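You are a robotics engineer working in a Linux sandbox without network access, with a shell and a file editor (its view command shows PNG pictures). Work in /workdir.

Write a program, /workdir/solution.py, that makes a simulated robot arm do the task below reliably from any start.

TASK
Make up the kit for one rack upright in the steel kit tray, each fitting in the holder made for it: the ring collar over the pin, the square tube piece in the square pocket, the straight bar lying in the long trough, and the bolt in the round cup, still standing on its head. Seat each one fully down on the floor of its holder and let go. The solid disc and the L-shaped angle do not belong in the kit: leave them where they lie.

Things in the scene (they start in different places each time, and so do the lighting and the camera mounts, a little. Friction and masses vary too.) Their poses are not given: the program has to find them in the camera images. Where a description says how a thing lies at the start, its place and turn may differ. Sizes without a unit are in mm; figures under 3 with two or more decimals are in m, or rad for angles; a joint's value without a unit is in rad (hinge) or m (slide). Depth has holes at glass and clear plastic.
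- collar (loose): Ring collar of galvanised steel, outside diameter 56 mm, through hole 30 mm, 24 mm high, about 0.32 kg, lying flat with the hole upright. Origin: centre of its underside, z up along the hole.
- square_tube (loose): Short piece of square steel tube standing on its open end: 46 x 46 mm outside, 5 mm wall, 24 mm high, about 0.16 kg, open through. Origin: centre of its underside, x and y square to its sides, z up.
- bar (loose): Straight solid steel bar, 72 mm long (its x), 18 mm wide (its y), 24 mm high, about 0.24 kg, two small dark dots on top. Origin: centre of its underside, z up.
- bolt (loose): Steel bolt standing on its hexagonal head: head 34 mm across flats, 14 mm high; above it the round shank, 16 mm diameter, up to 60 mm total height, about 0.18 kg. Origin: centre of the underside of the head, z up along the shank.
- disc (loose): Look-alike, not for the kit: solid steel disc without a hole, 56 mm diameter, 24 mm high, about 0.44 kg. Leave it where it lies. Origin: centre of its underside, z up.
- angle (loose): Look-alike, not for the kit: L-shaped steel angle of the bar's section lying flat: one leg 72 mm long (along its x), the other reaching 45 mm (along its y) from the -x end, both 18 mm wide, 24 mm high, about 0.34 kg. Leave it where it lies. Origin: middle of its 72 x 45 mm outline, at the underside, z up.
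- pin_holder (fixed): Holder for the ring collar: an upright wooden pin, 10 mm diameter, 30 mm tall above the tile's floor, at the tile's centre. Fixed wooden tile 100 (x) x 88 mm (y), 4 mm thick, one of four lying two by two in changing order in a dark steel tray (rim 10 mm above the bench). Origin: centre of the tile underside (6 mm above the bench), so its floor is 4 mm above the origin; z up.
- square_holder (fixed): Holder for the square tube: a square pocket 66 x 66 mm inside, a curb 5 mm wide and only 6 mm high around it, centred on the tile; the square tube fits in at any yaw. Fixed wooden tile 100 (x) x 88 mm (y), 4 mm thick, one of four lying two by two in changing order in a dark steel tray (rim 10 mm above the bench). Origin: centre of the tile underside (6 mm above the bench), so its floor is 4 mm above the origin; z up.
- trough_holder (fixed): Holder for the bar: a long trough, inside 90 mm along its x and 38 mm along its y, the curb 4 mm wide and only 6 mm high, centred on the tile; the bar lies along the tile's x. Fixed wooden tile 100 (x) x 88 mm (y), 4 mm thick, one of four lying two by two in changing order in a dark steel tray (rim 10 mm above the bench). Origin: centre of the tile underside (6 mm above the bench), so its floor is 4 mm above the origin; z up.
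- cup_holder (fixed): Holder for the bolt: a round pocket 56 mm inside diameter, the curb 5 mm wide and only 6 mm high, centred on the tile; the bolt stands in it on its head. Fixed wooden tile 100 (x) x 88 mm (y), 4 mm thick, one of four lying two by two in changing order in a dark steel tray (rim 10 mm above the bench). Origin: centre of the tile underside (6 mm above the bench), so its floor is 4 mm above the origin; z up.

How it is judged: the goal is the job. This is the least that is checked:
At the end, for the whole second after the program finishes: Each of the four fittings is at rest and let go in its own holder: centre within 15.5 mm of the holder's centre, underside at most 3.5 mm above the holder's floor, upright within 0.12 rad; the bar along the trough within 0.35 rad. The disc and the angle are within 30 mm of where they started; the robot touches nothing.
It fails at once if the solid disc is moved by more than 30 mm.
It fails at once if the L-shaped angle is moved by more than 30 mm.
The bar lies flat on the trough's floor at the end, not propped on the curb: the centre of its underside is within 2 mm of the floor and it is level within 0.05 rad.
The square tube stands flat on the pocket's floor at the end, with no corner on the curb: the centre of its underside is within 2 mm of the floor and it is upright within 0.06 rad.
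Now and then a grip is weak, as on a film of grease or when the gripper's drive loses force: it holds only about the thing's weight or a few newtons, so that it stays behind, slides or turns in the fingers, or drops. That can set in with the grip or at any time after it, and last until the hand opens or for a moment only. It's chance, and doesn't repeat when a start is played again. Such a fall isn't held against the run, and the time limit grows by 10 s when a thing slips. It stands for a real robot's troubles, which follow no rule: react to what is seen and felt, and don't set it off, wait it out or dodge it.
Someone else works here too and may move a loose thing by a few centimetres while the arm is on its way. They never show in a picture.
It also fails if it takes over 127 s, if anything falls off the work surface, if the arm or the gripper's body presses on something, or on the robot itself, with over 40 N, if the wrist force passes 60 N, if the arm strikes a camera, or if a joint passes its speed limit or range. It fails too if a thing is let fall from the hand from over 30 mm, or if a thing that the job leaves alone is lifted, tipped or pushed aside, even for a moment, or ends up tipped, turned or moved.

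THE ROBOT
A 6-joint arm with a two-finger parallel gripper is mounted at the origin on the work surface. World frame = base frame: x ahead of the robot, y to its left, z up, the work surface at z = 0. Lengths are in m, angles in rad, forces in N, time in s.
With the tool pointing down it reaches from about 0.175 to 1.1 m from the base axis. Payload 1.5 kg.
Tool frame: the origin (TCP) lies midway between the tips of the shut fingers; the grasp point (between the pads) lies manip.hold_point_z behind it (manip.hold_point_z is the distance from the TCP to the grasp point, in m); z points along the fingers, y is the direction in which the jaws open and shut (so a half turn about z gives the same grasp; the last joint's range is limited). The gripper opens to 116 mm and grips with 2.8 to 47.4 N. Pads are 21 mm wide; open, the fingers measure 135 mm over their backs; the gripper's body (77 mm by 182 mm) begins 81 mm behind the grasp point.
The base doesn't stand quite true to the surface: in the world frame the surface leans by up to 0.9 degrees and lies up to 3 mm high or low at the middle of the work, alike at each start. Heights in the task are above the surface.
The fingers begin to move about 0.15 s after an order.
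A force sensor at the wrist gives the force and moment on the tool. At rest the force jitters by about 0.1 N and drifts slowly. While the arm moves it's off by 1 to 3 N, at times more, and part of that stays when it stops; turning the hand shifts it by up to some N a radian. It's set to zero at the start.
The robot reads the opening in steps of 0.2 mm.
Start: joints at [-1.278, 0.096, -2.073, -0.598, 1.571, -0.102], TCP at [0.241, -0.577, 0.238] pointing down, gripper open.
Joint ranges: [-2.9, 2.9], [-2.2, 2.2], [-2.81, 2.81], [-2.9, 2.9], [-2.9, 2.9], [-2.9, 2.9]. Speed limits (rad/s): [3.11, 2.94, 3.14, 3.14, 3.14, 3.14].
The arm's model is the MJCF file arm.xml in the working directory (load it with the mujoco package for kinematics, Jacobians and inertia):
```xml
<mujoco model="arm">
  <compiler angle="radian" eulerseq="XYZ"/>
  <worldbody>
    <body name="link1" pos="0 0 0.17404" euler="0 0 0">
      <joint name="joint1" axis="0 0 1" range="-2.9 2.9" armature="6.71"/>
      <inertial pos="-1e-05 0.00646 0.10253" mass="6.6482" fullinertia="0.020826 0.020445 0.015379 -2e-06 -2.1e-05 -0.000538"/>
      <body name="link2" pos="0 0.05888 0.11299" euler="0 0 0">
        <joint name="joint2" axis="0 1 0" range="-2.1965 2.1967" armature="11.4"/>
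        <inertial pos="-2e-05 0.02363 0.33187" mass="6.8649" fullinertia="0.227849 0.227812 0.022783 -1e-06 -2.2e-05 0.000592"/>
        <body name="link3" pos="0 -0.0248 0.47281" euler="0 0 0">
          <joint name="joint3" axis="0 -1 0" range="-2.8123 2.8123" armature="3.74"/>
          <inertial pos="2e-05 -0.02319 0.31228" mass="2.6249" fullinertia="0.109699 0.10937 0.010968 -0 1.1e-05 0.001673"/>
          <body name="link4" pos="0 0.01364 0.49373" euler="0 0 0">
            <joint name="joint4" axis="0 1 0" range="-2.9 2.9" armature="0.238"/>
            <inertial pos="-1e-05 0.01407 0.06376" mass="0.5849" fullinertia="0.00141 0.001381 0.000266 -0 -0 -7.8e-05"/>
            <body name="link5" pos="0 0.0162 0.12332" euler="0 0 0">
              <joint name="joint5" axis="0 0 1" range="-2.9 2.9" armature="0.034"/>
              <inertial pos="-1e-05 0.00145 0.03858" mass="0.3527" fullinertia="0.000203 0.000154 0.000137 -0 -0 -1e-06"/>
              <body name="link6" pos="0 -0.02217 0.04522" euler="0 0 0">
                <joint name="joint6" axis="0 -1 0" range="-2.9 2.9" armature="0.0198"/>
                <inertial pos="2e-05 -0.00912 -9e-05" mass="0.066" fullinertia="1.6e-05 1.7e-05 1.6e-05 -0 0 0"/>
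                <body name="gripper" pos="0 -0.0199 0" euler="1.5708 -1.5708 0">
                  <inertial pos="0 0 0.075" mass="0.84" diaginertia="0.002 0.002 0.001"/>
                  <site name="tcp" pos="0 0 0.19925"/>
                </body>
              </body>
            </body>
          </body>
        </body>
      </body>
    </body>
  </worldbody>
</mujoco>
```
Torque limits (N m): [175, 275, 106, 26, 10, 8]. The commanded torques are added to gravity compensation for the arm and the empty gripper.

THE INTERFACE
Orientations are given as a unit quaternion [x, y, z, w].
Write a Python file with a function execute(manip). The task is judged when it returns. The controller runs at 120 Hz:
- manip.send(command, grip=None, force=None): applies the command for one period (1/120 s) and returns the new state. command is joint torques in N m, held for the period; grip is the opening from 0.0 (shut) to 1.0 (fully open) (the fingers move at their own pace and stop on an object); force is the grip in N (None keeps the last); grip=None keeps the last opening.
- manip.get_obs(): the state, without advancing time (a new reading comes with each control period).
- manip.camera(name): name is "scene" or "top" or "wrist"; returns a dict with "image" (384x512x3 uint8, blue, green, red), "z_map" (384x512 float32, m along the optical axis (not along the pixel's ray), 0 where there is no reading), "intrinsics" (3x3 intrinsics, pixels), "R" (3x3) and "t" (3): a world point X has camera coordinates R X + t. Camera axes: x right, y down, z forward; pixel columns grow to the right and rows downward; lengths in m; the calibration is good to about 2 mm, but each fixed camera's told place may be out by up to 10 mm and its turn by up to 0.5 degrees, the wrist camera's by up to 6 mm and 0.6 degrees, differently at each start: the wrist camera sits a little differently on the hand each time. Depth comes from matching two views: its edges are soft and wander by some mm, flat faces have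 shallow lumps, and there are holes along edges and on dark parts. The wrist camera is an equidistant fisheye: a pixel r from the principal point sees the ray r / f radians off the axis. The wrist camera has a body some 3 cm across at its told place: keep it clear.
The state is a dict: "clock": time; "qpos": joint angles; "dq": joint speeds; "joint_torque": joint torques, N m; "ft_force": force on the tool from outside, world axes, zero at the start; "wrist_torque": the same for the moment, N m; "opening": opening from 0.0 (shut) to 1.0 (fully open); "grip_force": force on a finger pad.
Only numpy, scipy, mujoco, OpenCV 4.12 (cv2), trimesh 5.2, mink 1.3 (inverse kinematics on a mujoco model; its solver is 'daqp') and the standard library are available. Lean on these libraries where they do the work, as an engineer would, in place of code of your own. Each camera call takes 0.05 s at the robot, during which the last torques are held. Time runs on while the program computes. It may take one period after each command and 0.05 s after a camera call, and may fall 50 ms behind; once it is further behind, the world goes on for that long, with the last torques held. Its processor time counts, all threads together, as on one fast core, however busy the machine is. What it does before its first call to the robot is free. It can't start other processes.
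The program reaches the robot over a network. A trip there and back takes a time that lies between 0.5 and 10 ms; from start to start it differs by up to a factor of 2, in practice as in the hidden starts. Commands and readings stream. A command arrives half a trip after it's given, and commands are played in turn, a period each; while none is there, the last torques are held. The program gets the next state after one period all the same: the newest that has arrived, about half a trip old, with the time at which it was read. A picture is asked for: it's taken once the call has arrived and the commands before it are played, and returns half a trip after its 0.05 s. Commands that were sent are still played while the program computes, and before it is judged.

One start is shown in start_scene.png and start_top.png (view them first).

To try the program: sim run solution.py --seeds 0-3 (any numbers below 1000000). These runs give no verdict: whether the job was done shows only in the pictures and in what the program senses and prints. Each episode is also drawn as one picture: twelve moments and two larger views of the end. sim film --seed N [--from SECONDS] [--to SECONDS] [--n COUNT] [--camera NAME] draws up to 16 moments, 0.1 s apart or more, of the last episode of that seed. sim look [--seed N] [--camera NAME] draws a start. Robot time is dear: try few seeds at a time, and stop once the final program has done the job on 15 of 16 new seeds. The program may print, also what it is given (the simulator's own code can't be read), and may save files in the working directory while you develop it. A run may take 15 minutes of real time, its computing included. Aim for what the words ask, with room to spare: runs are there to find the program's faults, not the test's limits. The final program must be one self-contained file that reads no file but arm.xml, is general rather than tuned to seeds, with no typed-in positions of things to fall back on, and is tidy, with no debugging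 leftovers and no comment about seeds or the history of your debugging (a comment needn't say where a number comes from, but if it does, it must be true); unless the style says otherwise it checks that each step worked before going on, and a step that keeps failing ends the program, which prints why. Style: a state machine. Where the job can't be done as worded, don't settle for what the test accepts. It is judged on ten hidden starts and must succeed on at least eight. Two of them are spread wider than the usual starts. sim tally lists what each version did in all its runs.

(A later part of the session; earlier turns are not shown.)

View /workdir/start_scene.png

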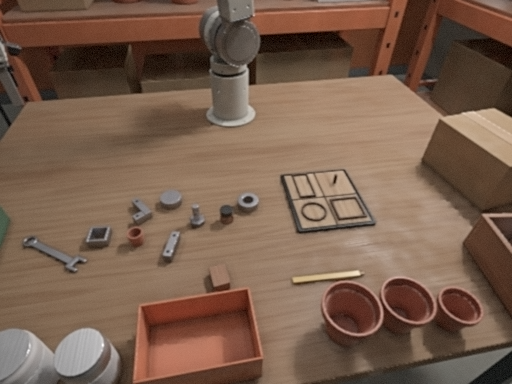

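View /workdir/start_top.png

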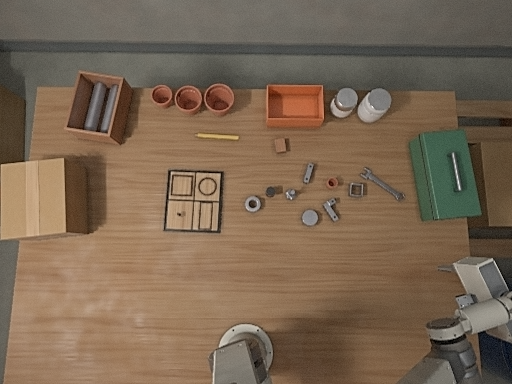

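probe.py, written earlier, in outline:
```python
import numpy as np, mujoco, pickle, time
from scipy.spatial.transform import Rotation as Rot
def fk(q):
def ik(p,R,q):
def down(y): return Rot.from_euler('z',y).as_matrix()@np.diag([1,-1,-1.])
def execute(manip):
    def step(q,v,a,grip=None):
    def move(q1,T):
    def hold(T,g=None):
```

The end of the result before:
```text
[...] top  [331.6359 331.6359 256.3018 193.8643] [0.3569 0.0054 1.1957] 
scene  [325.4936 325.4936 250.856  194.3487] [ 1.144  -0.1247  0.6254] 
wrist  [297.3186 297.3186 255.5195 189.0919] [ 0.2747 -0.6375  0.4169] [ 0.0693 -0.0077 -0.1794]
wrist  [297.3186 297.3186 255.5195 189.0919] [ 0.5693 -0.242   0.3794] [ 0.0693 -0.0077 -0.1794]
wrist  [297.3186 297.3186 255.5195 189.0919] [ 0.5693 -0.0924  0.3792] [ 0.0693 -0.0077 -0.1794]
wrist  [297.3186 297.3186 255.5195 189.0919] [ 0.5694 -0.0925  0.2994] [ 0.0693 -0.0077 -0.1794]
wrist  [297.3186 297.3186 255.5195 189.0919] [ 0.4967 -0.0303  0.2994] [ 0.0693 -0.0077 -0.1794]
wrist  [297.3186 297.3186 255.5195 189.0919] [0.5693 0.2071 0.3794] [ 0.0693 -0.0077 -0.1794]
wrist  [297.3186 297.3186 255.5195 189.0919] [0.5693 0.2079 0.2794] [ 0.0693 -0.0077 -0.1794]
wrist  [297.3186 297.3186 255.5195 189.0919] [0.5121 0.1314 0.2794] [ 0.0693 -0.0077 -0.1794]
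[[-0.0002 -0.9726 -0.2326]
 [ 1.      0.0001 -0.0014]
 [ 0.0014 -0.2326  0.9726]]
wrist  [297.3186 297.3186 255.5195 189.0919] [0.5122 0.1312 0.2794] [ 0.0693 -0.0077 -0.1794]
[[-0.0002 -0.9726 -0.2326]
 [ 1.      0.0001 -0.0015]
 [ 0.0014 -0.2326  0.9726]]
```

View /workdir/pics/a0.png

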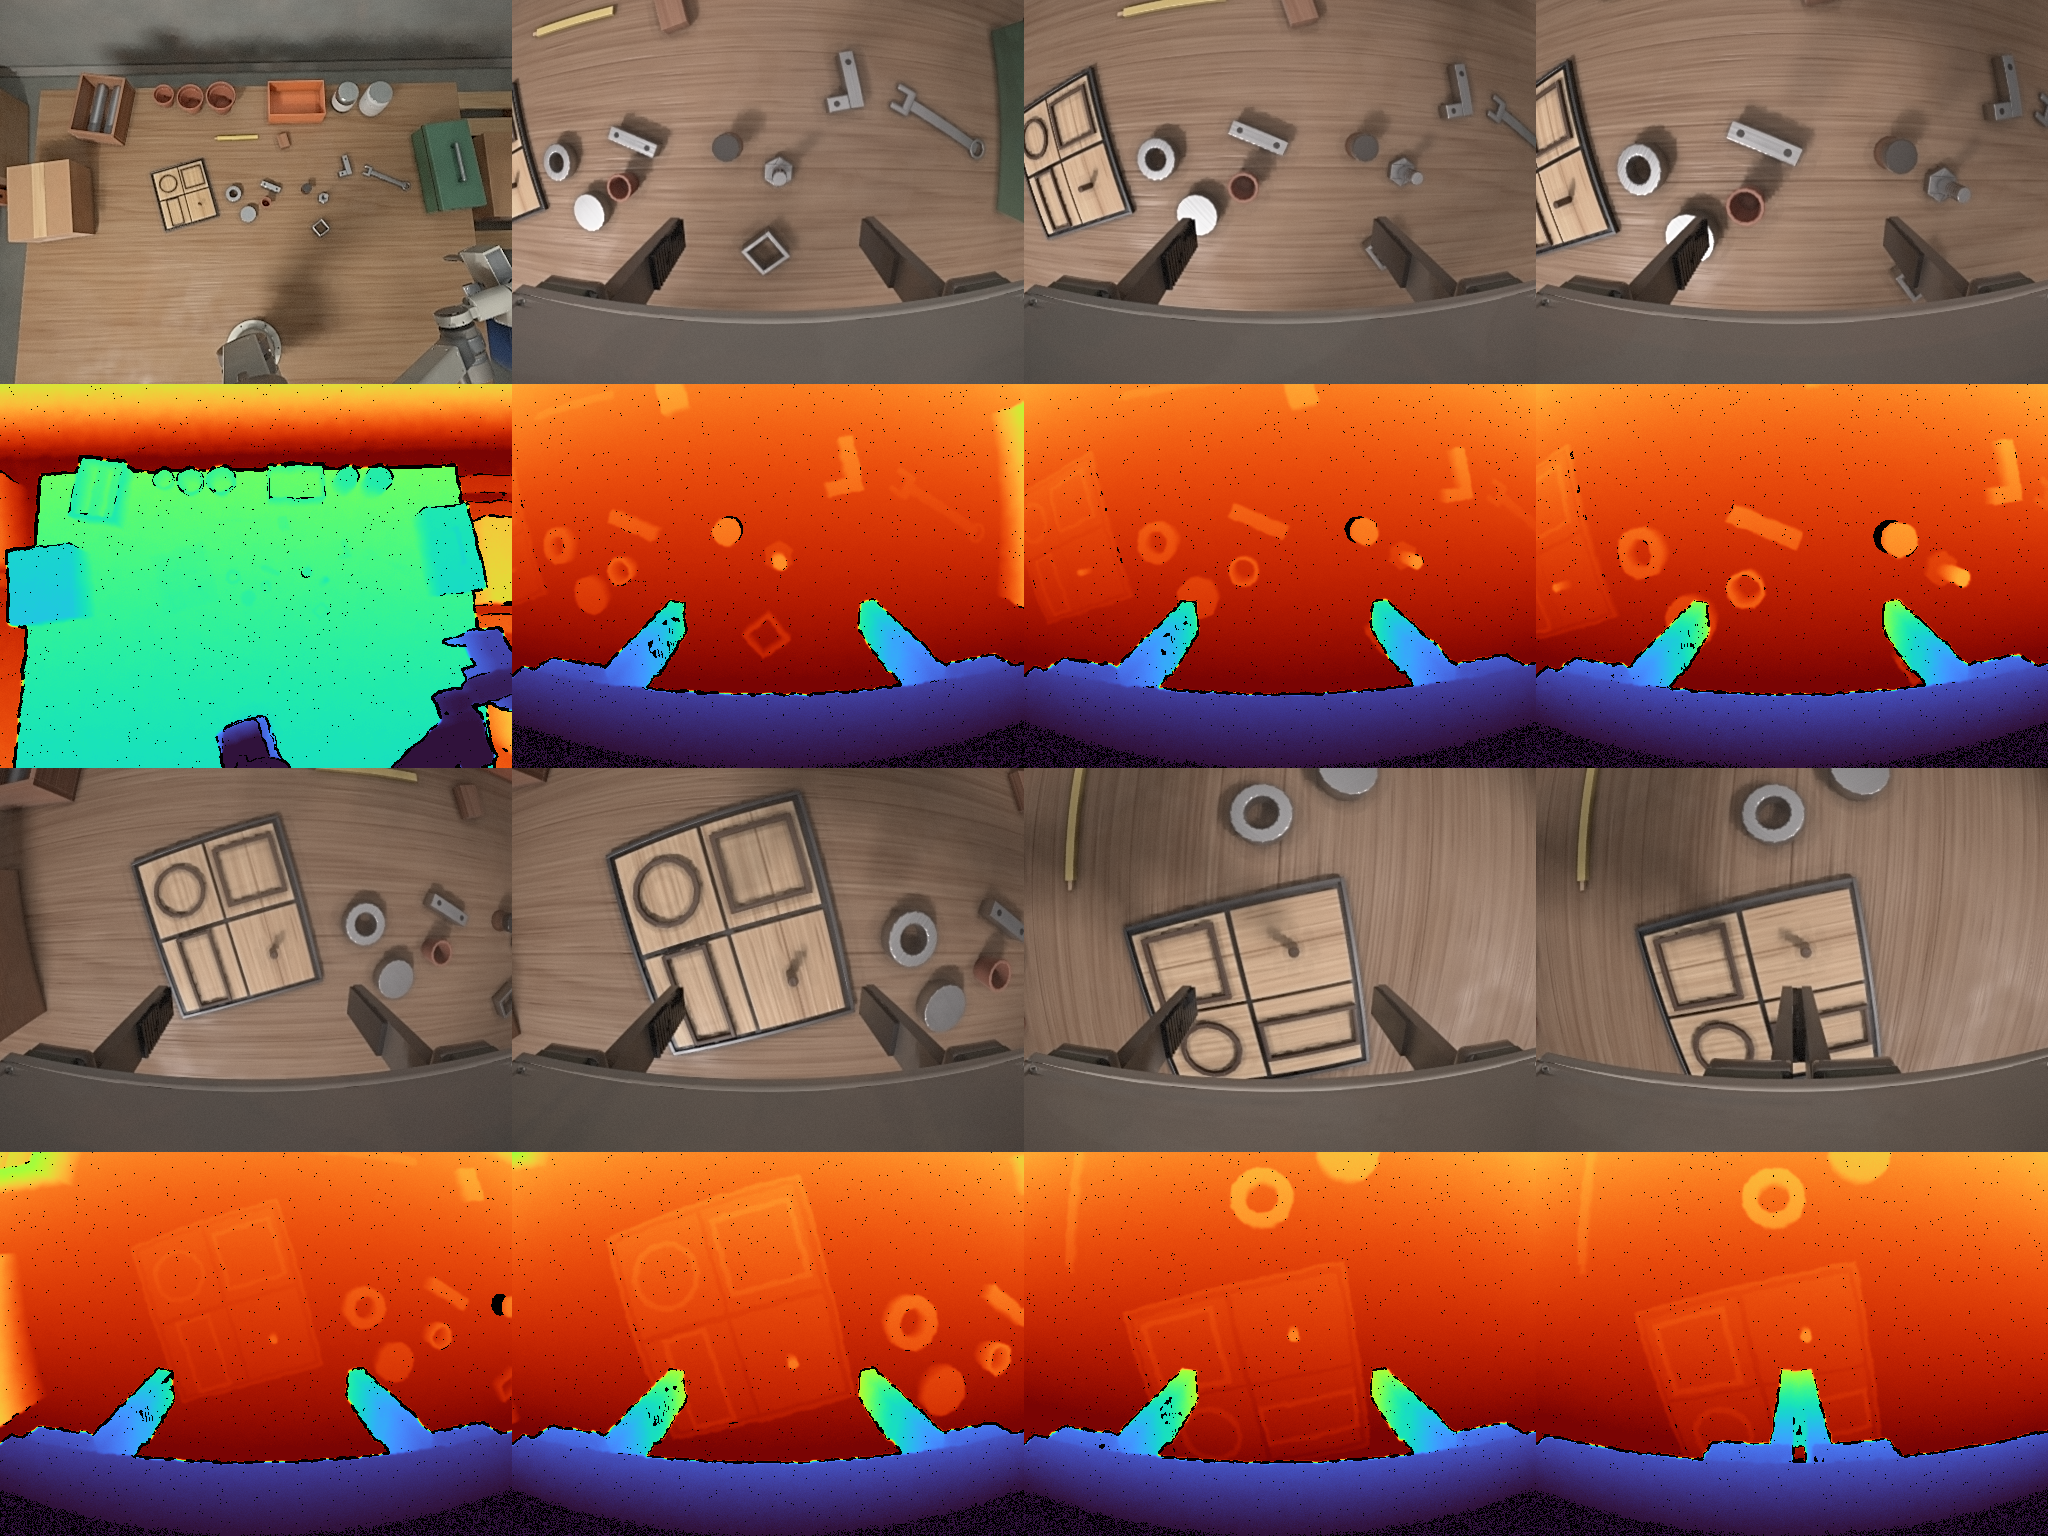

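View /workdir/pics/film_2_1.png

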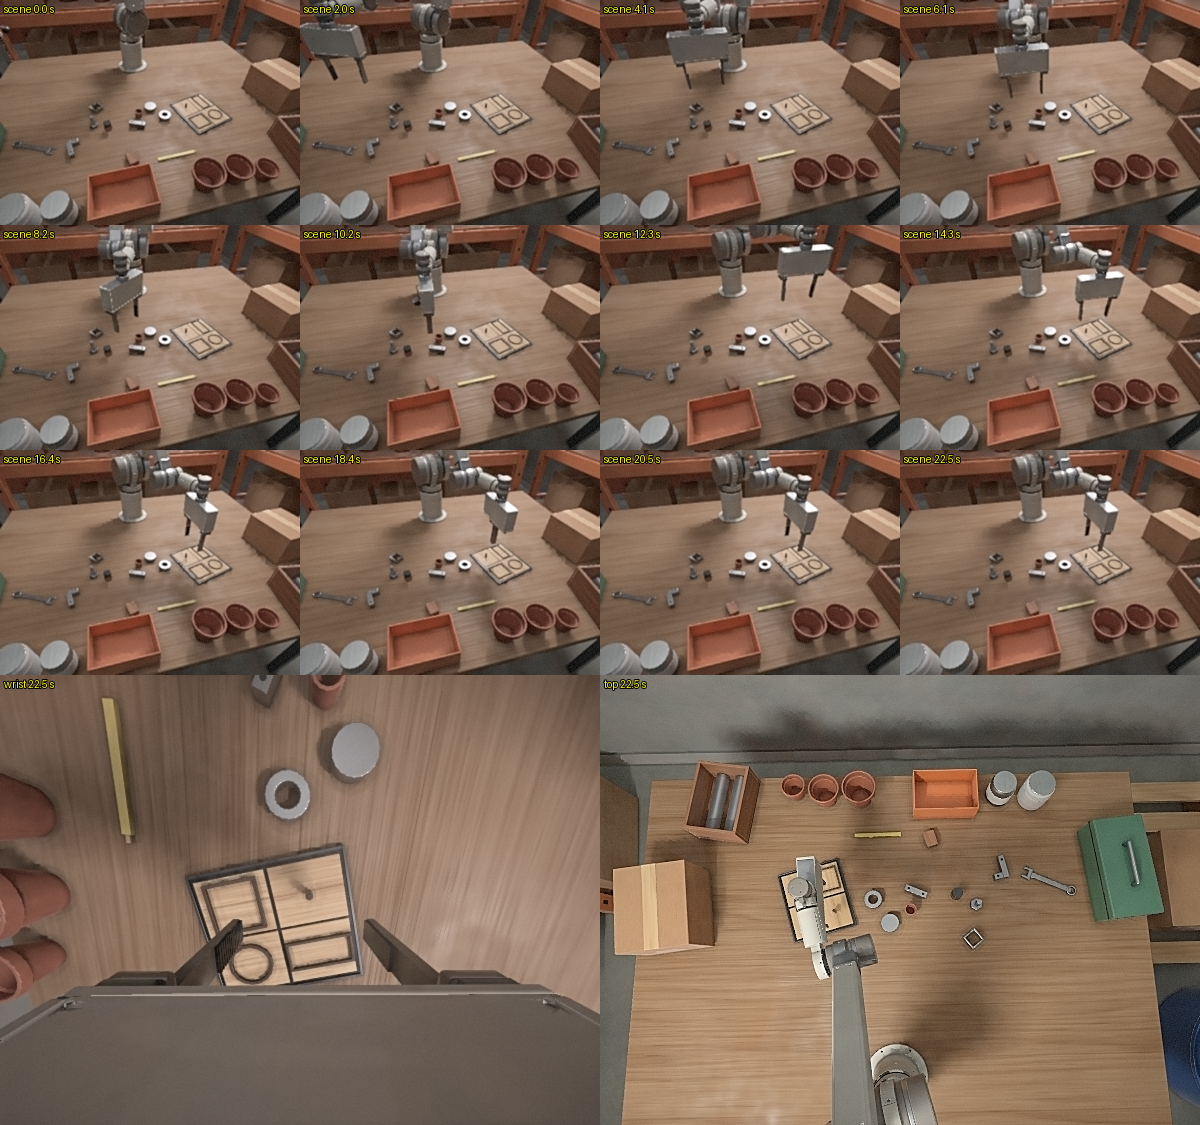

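```bash
cd /workdir; cat > an2.py <<'E'
import pickle,glob,numpy as np,cv2
np.set_printoptions(precision=4,suppress=True,linewidth=200)
from probe import *
def cloud(c):
    K=c['intrinsics'];v,u=np.mgrid[:384,:512];x=(u-K[0,2])/K[0,0];y=(v-K[1,2])/K[1,1]
    if c['name']=='wrist':
        r=np.hypot(x,y);s=np.tan(r)/r;x*=s;y*=s
    P=np.dstack([x,y,np.ones_like(x)])*c['z_map'][...,None]
    return (P-c['t'])@c['R']
for k,f in enumerate(sorted(glob.glob('data/p*.pkl'))):
    L,S=pickle.load(open(f,'rb'))
    ims=[]
    for c in [S[i] for i in (0,2,4,5,6,7,8,9,10)]:
        P=cloud(c);ok=(c['z_map']>0)&(abs(P[...,2])<.08)&(P[...,0]>.3)&(P[...,0]<.75)&(abs(P[...,1])<.4)
        Q=P[ok];A=np.c_[Q[:,0]-.5,Q[:,1],np.ones(len(Q))];w=abs(Q[:,2])<.02
        for th in (.006,.003,.002,.002):
            co=np.linalg.lstsq(A[w],Q[w,2],rcond=None)[0];r=Q[:,2]-A@co;w=abs(r)<th*(1 if c['name']=='wrist' else 3)
        print(c['name'],co,r[w].std())
        H=np.full((450,680),-.005);i=((.75-Q[:,0])*1000).astype(int);j=((.3-Q[:,1])*1000).astype(int);g=(j>=0)&(j<680)
        np.maximum.at(H,(i[g],j[g]),r[g]); 
        H=cv2.morphologyEx(H,cv2.MORPH_CLOSE,np.ones((3,3) if c['name']=='wrist' else (5,5)))
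        im=cv2.applyColorMap(np.clip((H+.005)/.05*255,0,255).astype(np.uint8),cv2.COLORMAP_TURBO);im[::50]=128;im[:,::50]=128
        ims.append(im)
    cv2.imwrite(f'pics/a{k}.png',np.vstack([np.hstack(ims[i:i+3]) for i in (0,3,6)]))
    # fingers
    for c in S[-2:]:
        P=cloud(c);p,R,_=fk(c['q']);T=(P-p)@R
        for z0 in (-.005,-.01,-.02,-.03,-.05):
            g=(c['z_map']>0)&(abs(T[...,2]-z0)<.002)&(abs(T[...,0])<.03)&(T[...,1]>-.003)
            g2=(c['z_map']>0)&(abs(T[...,2]-z0)<.002)&(abs(T[...,0])<.03)&(T[...,1]<.003)
            print(z0,[np.percentile(T[h][:,:2],[3,97],axis=0).T.ravel() for h in (g,g2) if h.any()])
    # friction
    res=[]
    for r in L:
        d.qpos[:]=r[19:25];d.qvel[:]=r[7:13];d.qacc[:]=r[13:19];mujoco.mj_inverse(m,d);res.append(r[31:37]-d.qfrc_inverse)
    res=np.array(res)
    for j in range(6):
        v=L[:,25+j];g=abs(v)>.05
        if g.sum()>10:
            A=np.c_[np.sign(v),v,np.ones(len(v)),L[:,13+j]][g];co=np.linalg.lstsq(A,res[g,j],rcond=None)[0];print(j,co,(res[g,j]-A@co).std())
    print(L[::20,40][-22:], L[::20,41][-22:])
E
python an2.py
```

View /workdir/pics/a0.png

```text
top [-0.0102  0.0095 -0.011 ] 0.002675860969729239
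scene [-0.0072  0.0048 -0.0075] 0.0018525470472524272
wrist [-0.0116  0.0025 -0.0003] 0.0007803137792485266
wrist [-0.0114  0.0025 -0.0009] 0.000783420516627657
wrist [-0.0115  0.0025 -0.0009] 0.000727154254184321
wrist [-0.0129 -0.0035 -0.0015] 0.0007251715397313032
wrist [-0.0114  0.0026 -0.002 ] 0.0007865559853828695
wrist [-0.028   0.0262 -0.0007] 0.001158800958742434
wrist [-0.0039  0.0405 -0.0044] 0.0011315836241157444
-0.005 [array([-0.0184,  0.0083,  0.0525,  0.0699]), array([-0.0156,  0.0083, -0.081 , -0.0629])]
-0.01 [array([-0.0134,  0.0085,  0.0524,  0.0613]), array([-0.0115,  0.0093, -0.0755, -0.0624])]
-0.02 [array([-0.0118,  0.0082,  0.0525,  0.0618]), array([-0.0132,  0.0083, -0.0718, -0.0622])]
-0.03 [array([-0.0265,  0.0087,  0.0522,  0.0663]), array([-0.0128,  0.0086, -0.0713, -0.062 ])]
-0.05 [array([-0.0109,  0.0093,  0.0525,  0.0655]), array([-0.0177,  0.0084, -0.0745, -0.0619])]
-0.005 [array([-0.0082,  0.0084, -0.0025,  0.0087]), array([ 0.0055,  0.0085, -0.0145,  0.0025])]
-0.01 [array([ 0.0037,  0.0089, -0.0028,  0.0052]), array([ 0.0078,  0.0089, -0.0137,  0.0025])]
-0.02 [array([ 0.0073,  0.0089, -0.0026,  0.0039]), array([ 0.0061,  0.009 , -0.0138,  0.0024])]
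-0.03 [array([ 0.0016,  0.0093, -0.0028,  0.0061]), array([ 0.007 ,  0.0094, -0.014 ,  0.0021])]
-0.05 [array([-0.0154,  0.0089, -0.0029,  0.0334]), array([-0.018 ,  0.0088, -0.0165,  0.0025])]
0 [5.0144 6.7602 5.0144 0.0003] 0.35001597467976275
1 [15.5854  4.9391  0.5281  0.1585] 0.660084275447498
2 [ 7.2766  6.5079 -0.04   -0.0264] 0.17926524551508718
3 [ 1.7836  0.2942 -0.0151  0.0869] 0.09636023424839686
5 [0.4999 0.3159 0.0044 0.0065] 0.02039360605765879
[1.0008 1.0008 0.9133 0.7282 0.5411 0.3519 0.1648 0.0122 0.0041 0.0041 0.0041 0.0081 0.1627 0.3499 0.539  0.7262 0.9154 0.9967 1.0008 1.0008 1.0008 1.0008] [0. 0. 0. 0. 0. 0. 0. 0. 0. 0. 0. 0. 0. 0. 0. 0. 0. 0. 0. 0. 0. 0.]
top [-0.0045  0.0016  0.0041] 0.0026019201607133955
scene [-0.0086  0.0075 -0.0051] 0.0018109944862023787
wrist [-0.0088 -0.0041 -0.0046] 0.0007791553845560107
wrist [-0.0087 -0.0042 -0.0041] 0.0007840770041082298
wrist [-0.0089 -0.004  -0.004 ] 0.0007314161973365173
wrist [-0.006  -0.0013 -0.0037] 0.0007282993651149935
wrist [-0.0087 -0.0043 -0.0033] 0.0007829588214254059
wrist [-0.0095 -0.0043 -0.003 ] 0.0007234193166827998
wrist [-0.0102  0.0096 -0.0041] 0.0009219060589202238
-0.005 [array([-0.0142,  0.006 ,  0.0578,  0.0792]), array([-0.0212,  0.0069, -0.0718, -0.0575])]
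-0.01 [array([-0.0182,  0.0063,  0.0575,  0.0696]), array([-0.0139,  0.0072, -0.0653, -0.0573])]
-0.02 [array([-0.0162,  0.0067,  0.0576,  0.0717]), array([-0.0194,  0.0068, -0.0672, -0.0574])]
-0.03 [array([-0.0196,  0.0065,  0.0574,  0.0754]), array([-0.0162,  0.0073, -0.0673, -0.0571])]
-0.05 [array([-0.02  ,  0.006 ,  0.0574,  0.0772]), array([-0.0196,  0.0069, -0.0693, -0.0576])]
-0.005 [array([-0.0013,  0.0062, -0.0027,  0.0121]), array([ 0.0039,  0.0069, -0.0083,  0.0023])]
-0.01 [array([ 0.0045,  0.0065, -0.0028,  0.0092]), array([-0.0089,  0.0066, -0.0102,  0.0022])]
-0.02 [array([ 0.0036,  0.0066, -0.0022,  0.0104]), array([-0.0078,  0.0066, -0.0106,  0.0026])]
-0.03 [array([ 0.0045,  0.0067, -0.0028,  0.0099]), array([-0.0021,  0.0067, -0.0105,  0.0022])]
-0.05 [array([ 0.0006,  0.007 , -0.0029,  0.0104]), array([ 0.0027,  0.0067, -0.0096,  0.0027])]
0 [5.0322 6.6801 5.0322 0.0104] 0.40236869871462505
1 [15.6663  4.4882  0.5668  0.2009] 0.7012779273603599
2 [ 7.2714  6.5606 -0.0392 -0.0262] 0.17384205056241347
3 [ 1.7833  0.2951 -0.0156  0.0873] 0.09550478922922367
5 [0.5004 0.3155 0.0043 0.0066] 0.020833129889115485
[1.0008 1.0008 0.9133 0.7282 0.5411 0.3519 0.1648 0.0122 0.0041 0.0041 0.0041 0.0081 0.1627 0.3499 0.539  0.7262 0.9154 0.9967 1.0008 1.0008 1.0008 1.0008] [0. 0. 0. 0. 0. 0. 0. 0. 0. 0. 0. 0. 0. 0. 0. 0. 0. 0. 0. 0. 0. 0.]
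```

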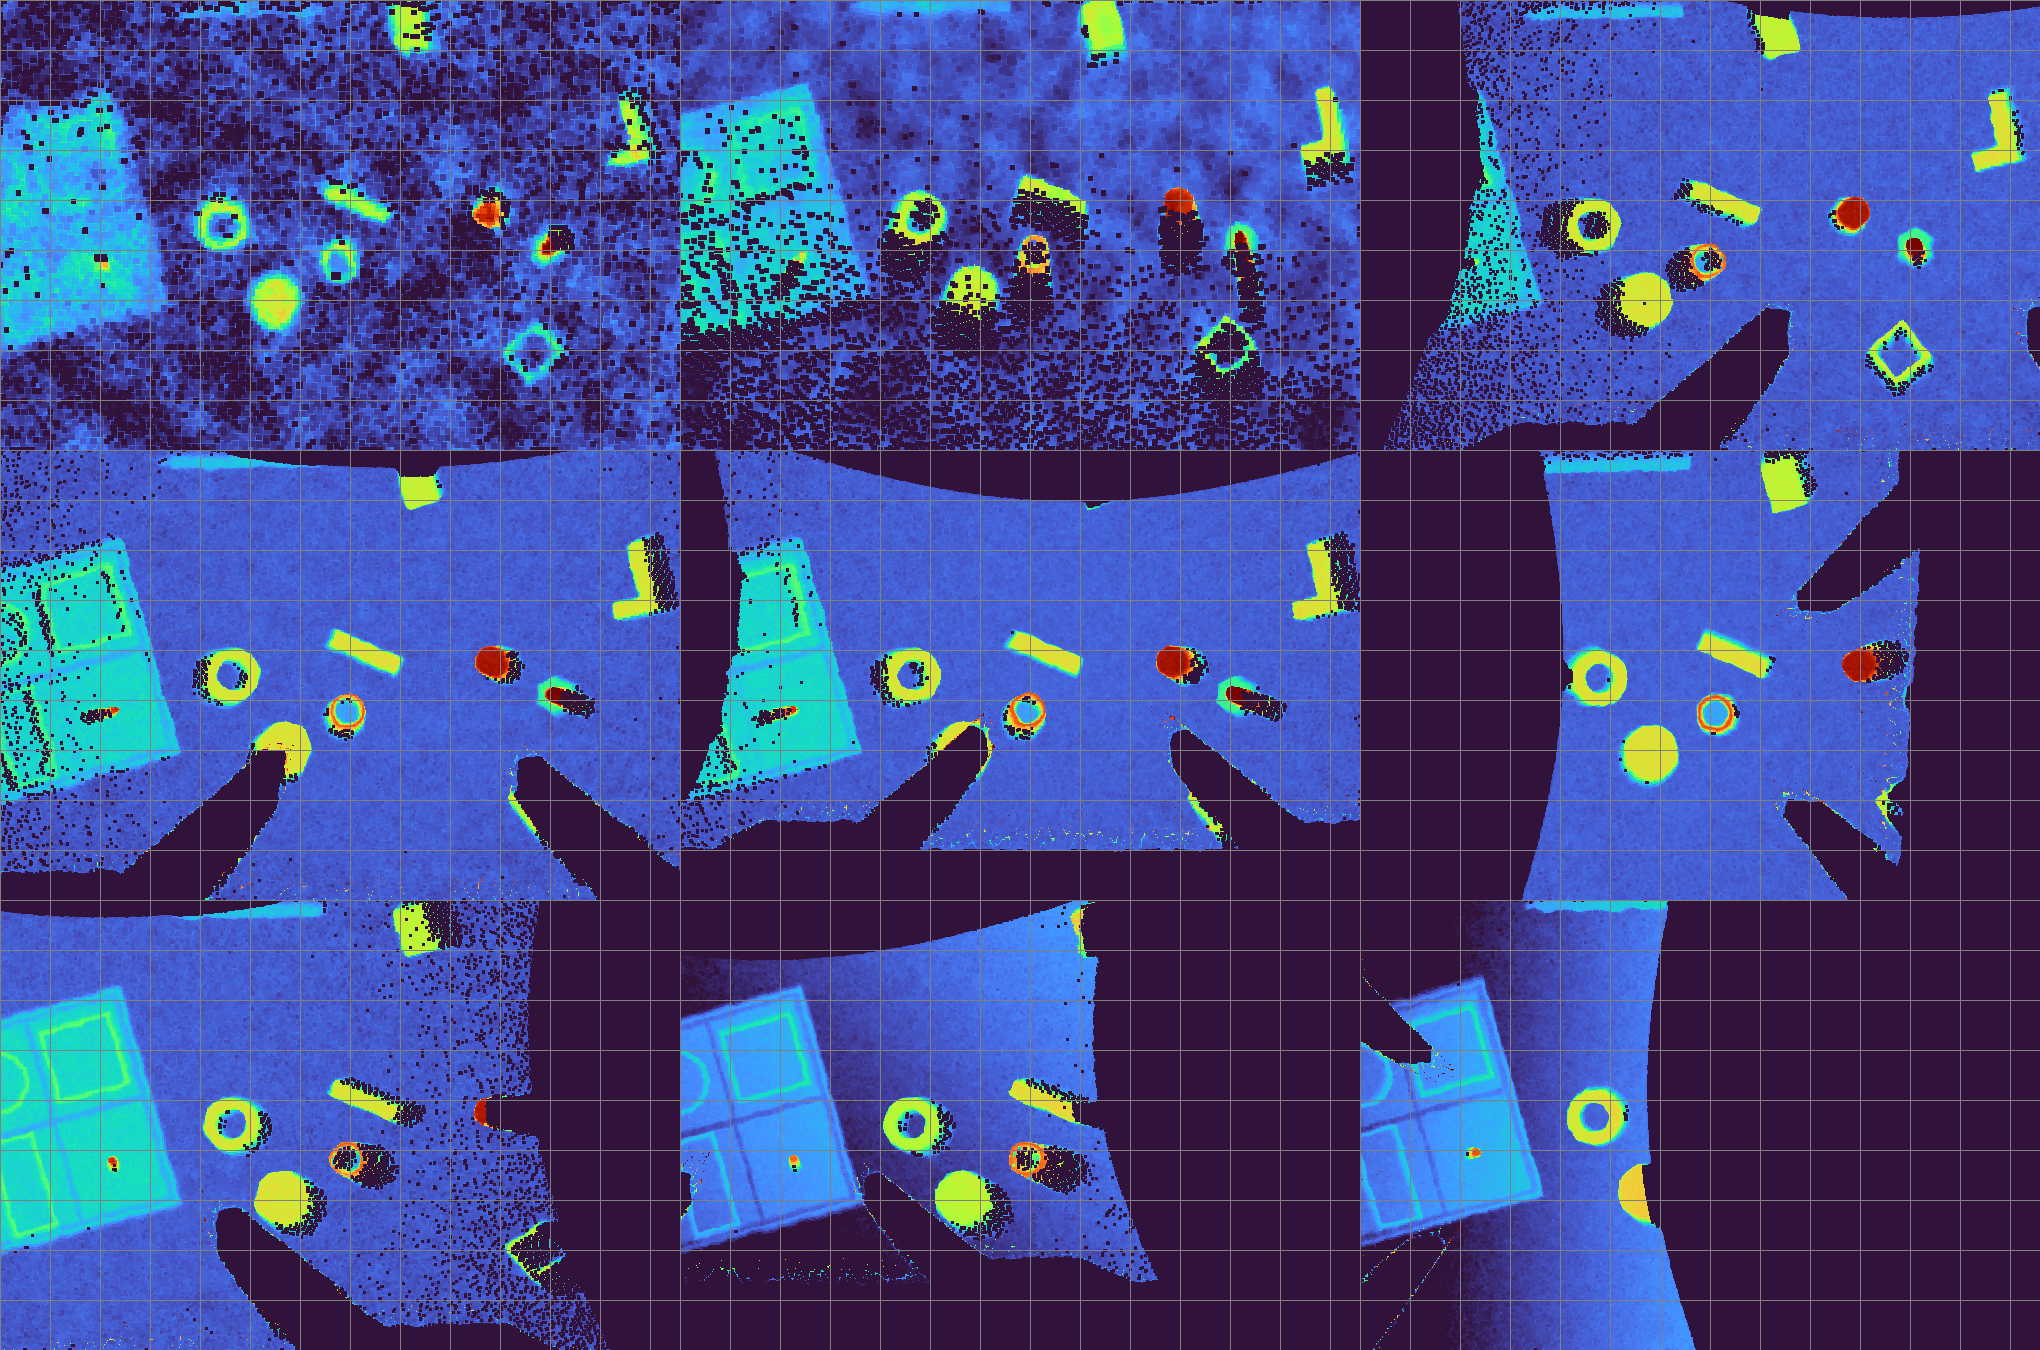

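```bash
cd /workdir; cat > an3.py <<'E'
import pickle,glob,numpy as np,cv2
np.set_printoptions(precision=1,suppress=True,linewidth=220)
from probe import *
exec(open('an2.py').read().split('for k,f')[0])
out=[]
for k,f in enumerate(sorted(glob.glob('data/p*.pkl'))):
    L,S=pickle.load(open(f,'rb'));c=S[8]
    P=cloud(c);ok=(c['z_map']>0)&(abs(P[...,2])<.08)&(P[...,0]>.3)&(P[...,0]<.75)&(abs(P[...,1])<.4)
    Q=P[ok];A=np.c_[Q[:,0]-.5,Q[:,1],np.ones(len(Q))];w=abs(Q[:,2])<.02
    for th in (.006,.003,.002,.002):
        co=np.linalg.lstsq(A[w],Q[w,2],rcond=None)[0];r=Q[:,2]-A@co;w=abs(r)<th
    H=P[...,2]-(co[0]*(P[...,0]-.5)+co[1]*P[...,1]+co[2])
    mk=cv2.morphologyEx(((H>.005)&(H<.05)&ok).astype(np.uint8),cv2.MORPH_CLOSE,np.ones((3,3)));mk=cv2.morphologyEx(mk,cv2.MORPH_OPEN,np.ones((5,5)))
    n,lab,st,_=cv2.connectedComponentsWithStats(mk);b=1+st[1:,4].argmax()
    (cx,cy),(a,bb),an=cv2.minAreaRect((P[(lab==b)&ok&(H>.007)&(H<.02)][:,:2]*1000).astype(np.float32));print(cx,cy,a,bb,an)
    an=np.radians(an+(90 if a<bb else 0))
    v,u=np.mgrid[-130:130:.4,-130:130:.4];X=(cx+u*np.cos(an)-v*np.sin(an))/1000;Y=(cy+u*np.sin(an)+v*np.cos(an))/1000
    W=np.dstack([X,Y,co[0]*(X-.5)+co[1]*Y+co[2]+.012])@c['R'].T+c['t'];rr=np.hypot(W[...,0],W[...,1]);th=np.arctan2(rr,W[...,2]);K=c['intrinsics']
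    mx=(K[0,0]*th*W[...,0]/rr+K[0,2]).astype('f4');my=(K[0,0]*th*W[...,1]/rr+K[1,2]).astype('f4')
    im=cv2.remap(c['image'],mx,my,cv2.INTER_CUBIC);h=cv2.remap(H.astype('f4'),mx,my,1)
    hi=cv2.applyColorMap(np.clip(h/.02*255,0,255).astype(np.uint8),cv2.COLORMAP_TURBO)
    for i in (im,hi): i[25::50,::4]=255;i[::4,25::50]=255
    out.append(np.hstack([im,hi]))
    print(h[420:460,::5].mean(0)*1000);print(h[::5,430:480].mean(1)*1000)
cv2.imwrite('pics/a0.png',np.vstack(out))
E
python an3.py
```

View /workdir/pics/a0.png

```text
527.6106567382812 247.68939208984375 226.7957000732422 205.70626831054688 15.584206581115723
[-0.1602 -0.0899 -0.1273  1.0133 22.5667  0.2834  0.6902 24.1046  1.3936  4.7675  8.7768  9.1705  8.1565  8.8532 13.7495 15.3615 13.0039 10.6567  9.7079  9.6325  9.6865 10.0689  9.5275  9.6882
  9.6701  9.3708  9.6631  9.5419  9.7238  9.7819  9.3742  9.5984  9.3409  9.3244  9.576   9.7985  9.7397  9.4771  9.6504  9.9812  9.3554 37.5727  9.601   9.7533 19.5675 13.9348  9.9247  9.7641
  9.6642  9.1723  9.8456  9.6906  9.5986 10.0374  9.8576  9.7136 10.0719 10.2405 10.0435  9.6522 10.2145 12.5053 15.9582 27.6523  8.203   6.0705  7.0373  9.3879 10.0386 10.0022 10.0505 10.3523
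 10.3967 10.1391 10.6971 12.6849 15.0361 15.5367 13.3104 10.2987 10.0403  9.9538  9.8974 10.0787 10.0592 22.09   11.0895 10.0232 10.0423  9.7005  9.9809  9.6061 10.6837 22.9565  9.8755 10.2475
  9.8351  9.5504  9.8587  9.4334  9.711  23.6013 10.6727 21.241  12.086  11.2029 14.3303 18.3506 50.5485 11.5809 10.3585  9.9938  9.961  10.0814  9.9234  9.9235  9.0006  6.9672  7.9751 10.5325
  8.4557  3.0918  5.3909  9.4778  0.1889  0.3079  0.0011 -0.064   0.0911  0.2269]
[-0.0681  0.3285  0.1266  0.1643  0.0649 14.2514  0.1084  0.0361  0.268   0.2058 -0.0278 -0.0768 -0.1009  0.5452  4.2599  8.4102  7.5813 27.4225  5.8798  7.7597  9.2804 10.4697 13.2719 15.9737
 15.2438 11.5586 10.1225  9.8453 10.1007 10.1064  9.7565  9.6623 10.1311 10.1225 10.1969 10.0859 10.1273 10.2707 10.0807  9.8507  9.9354  9.8725  9.6191  9.7768  9.9843 10.0207 10.2853 10.3692
 10.3338 10.3665 10.2199 10.2141 10.1798  9.6597  9.9186  9.8808  9.913  11.4015 30.583  36.3727 39.0931 10.0041  8.8395  7.224   6.7043 13.2936 12.8781  9.9161 10.0841  9.8578 11.3928 14.7099
 15.3638 13.1057 10.7567 10.0746 10.3323 28.9687 10.152   9.9391 10.059  10.1155  9.7566  9.8622  9.6978  9.6209  9.9221 10.0567  9.9994 22.8873  9.9364 10.2816 10.1862 10.0862  9.8663 10.0882
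 10.0583 10.2185  9.8532 10.206  11.2641 13.99   15.7378 15.0738 11.8722 10.6188 10.174  10.0336  8.9894  7.8773  6.5669  7.1787  8.865   6.3791  1.9287 -0.0045 -0.0524 -0.036  21.6288 -0.1435
 -0.0908 -0.195  -0.2012 -0.4474 -0.0848  0.5145 17.3586 -0.1922 -0.302  -0.4049]
530.4833984375 178.10452270507812 203.0918731689453 227.71234130859375 76.26057434082031
[ 0.239   0.1284 -0.0492 -0.2411 -0.1082 -0.1137 26.1025 -0.1139  1.6049  5.8244  8.6007  7.6757  6.7732  7.4641  9.15    9.6763 10.0895  9.946  10.8099 13.1814 15.8317 12.6141  9.7971  9.753
  9.8969  9.761  10.0536  9.9298 36.7185 10.0247 10.1423  9.7835  9.8371  9.9897  9.7158  9.8756  9.6608  9.9133  9.6091 10.4451 10.3138  9.7533 10.3457  9.8724  9.6834  9.6043  9.7808  9.9981
 18.199  13.5865 10.1276 10.1198 10.2433 10.291  11.3444 13.8113 15.4418 13.1954 10.1804  9.9079  9.8333  9.5411  9.5679  8.0767 16.6267 27.3706 27.7486 10.161  10.2278  9.9219 10.0628 10.3038
  9.8807 10.0549 10.2946 12.2872 34.7679 15.7963 40.2118 18.9571 10.1824 10.3365 10.0338 14.212  16.5799 10.201  11.3584 10.0263 38.7817 10.2943 10.0594 31.808   9.8945  9.9237 10.2151  9.9726
  9.9629  9.9592 10.0091 22.0475 13.8606 40.0333  9.7591 10.1285 10.6537 11.4517 13.6101 15.6559 26.7133 18.2029 25.7584 11.9915  9.7602 10.0053  9.6878  8.9217  7.2105 25.8348  8.5503  9.1434
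  8.8631  5.8502  1.5446  0.3908  0.0664 -0.042   0.1339  0.0475  0.0629 -0.149 ]
[-0.3398  0.0012 -0.0772 -0.0316  0.1242  0.1941  0.3822  0.2694  0.4316 23.7433  0.1837  0.0093  0.1987  0.052   1.0959  5.9005  9.0613  7.9939  8.703  15.8718  8.3984  9.9692  9.9759 10.3802
 26.8747 10.1902 10.6224 21.4189 10.0428  9.9872 10.1943 10.1241  9.7301 10.3362 10.0193 10.0112 11.6819 20.0581 12.2646 19.6771 25.1137 26.221  25.311  20.5234 34.3339 10.3237 10.3581 10.5083
 10.2108 10.0155 10.0657 10.0616 10.2689 10.1627 10.2386 10.6252 10.3783 10.3186 10.3182 10.4818 10.1736  9.9998 10.1971  9.2595  7.217   6.9302  8.9888 10.1486 10.281  12.1269 18.8821 11.7994
 14.5127 15.1596 13.6941 11.2605 10.3825 10.2374 10.5467 10.2559 10.2638 10.1518 10.2434 10.1959 10.3693 24.0592  9.8233 10.244  31.8658  9.9734  9.9358 10.1363 21.3027 11.3167  9.9581  9.7467
  9.7452  9.9961 31.1022  9.8687  9.5936 10.2303 12.4621 15.0345 14.8261 11.7344 10.199   9.9804  9.7301  7.9954  6.2312  6.6622  8.5011  7.7711  3.3014  0.4457  0.1814 -0.1043 -0.2232 -0.0726
  0.1161 -0.1838 -0.0598 18.7321  0.6955 -0.1289 -0.2941  0.0249 -0.125   0.9864]
```

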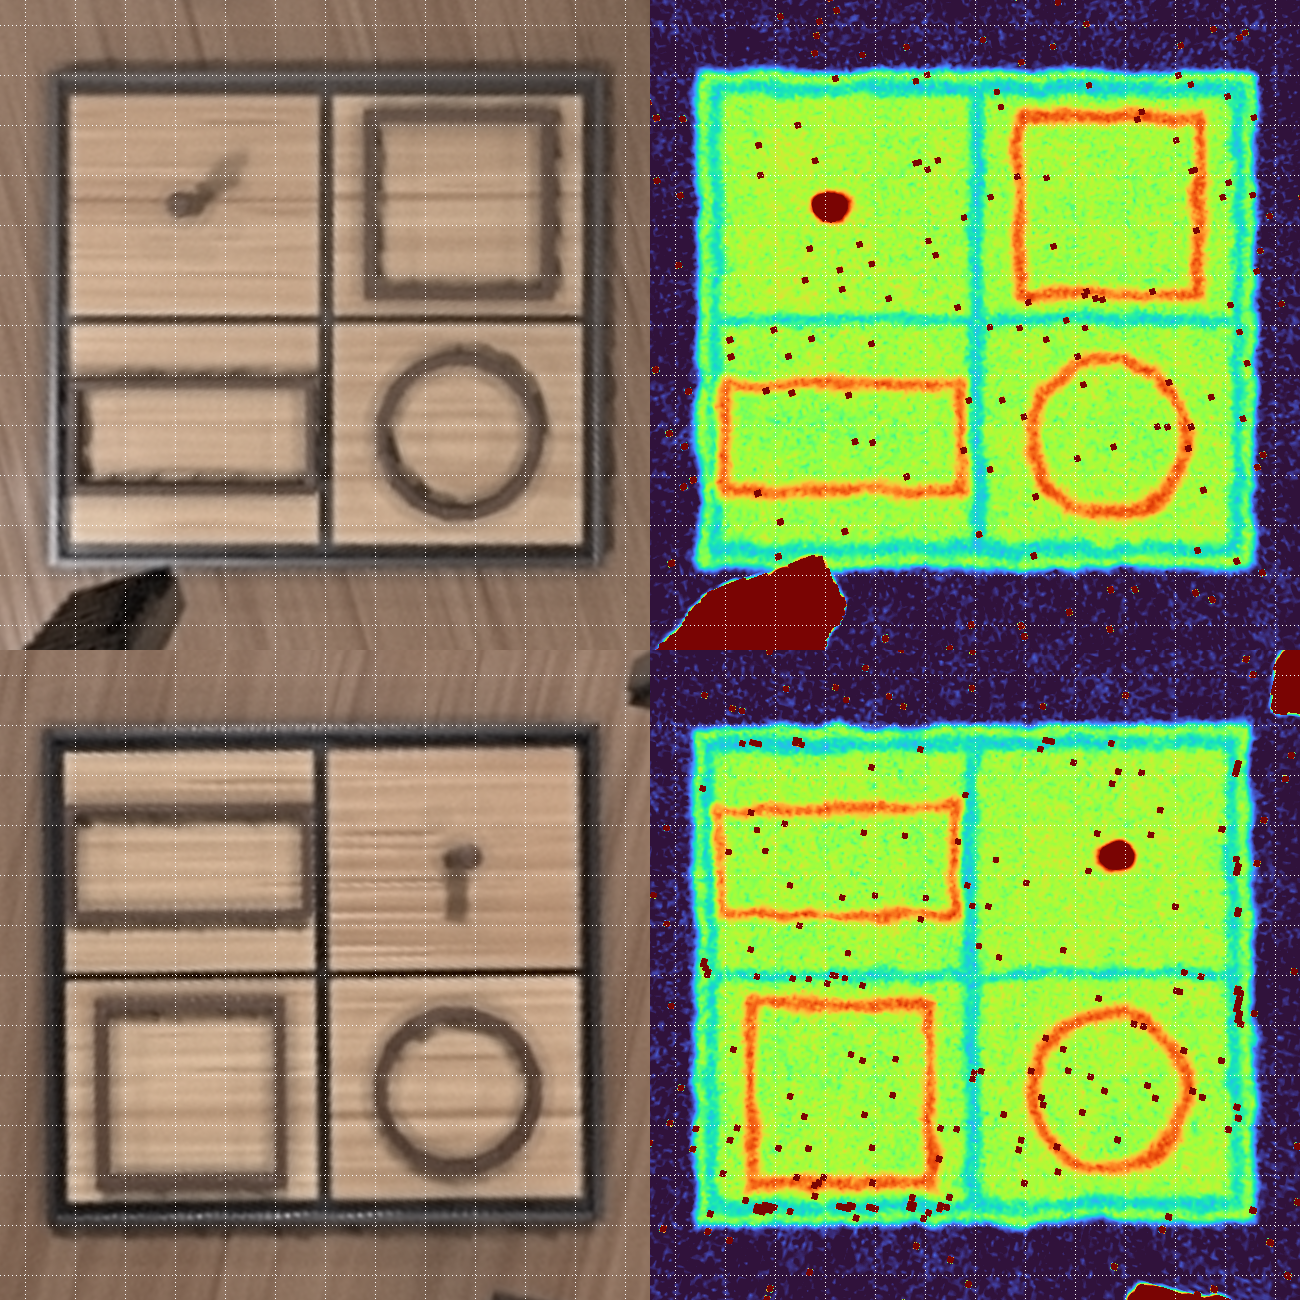

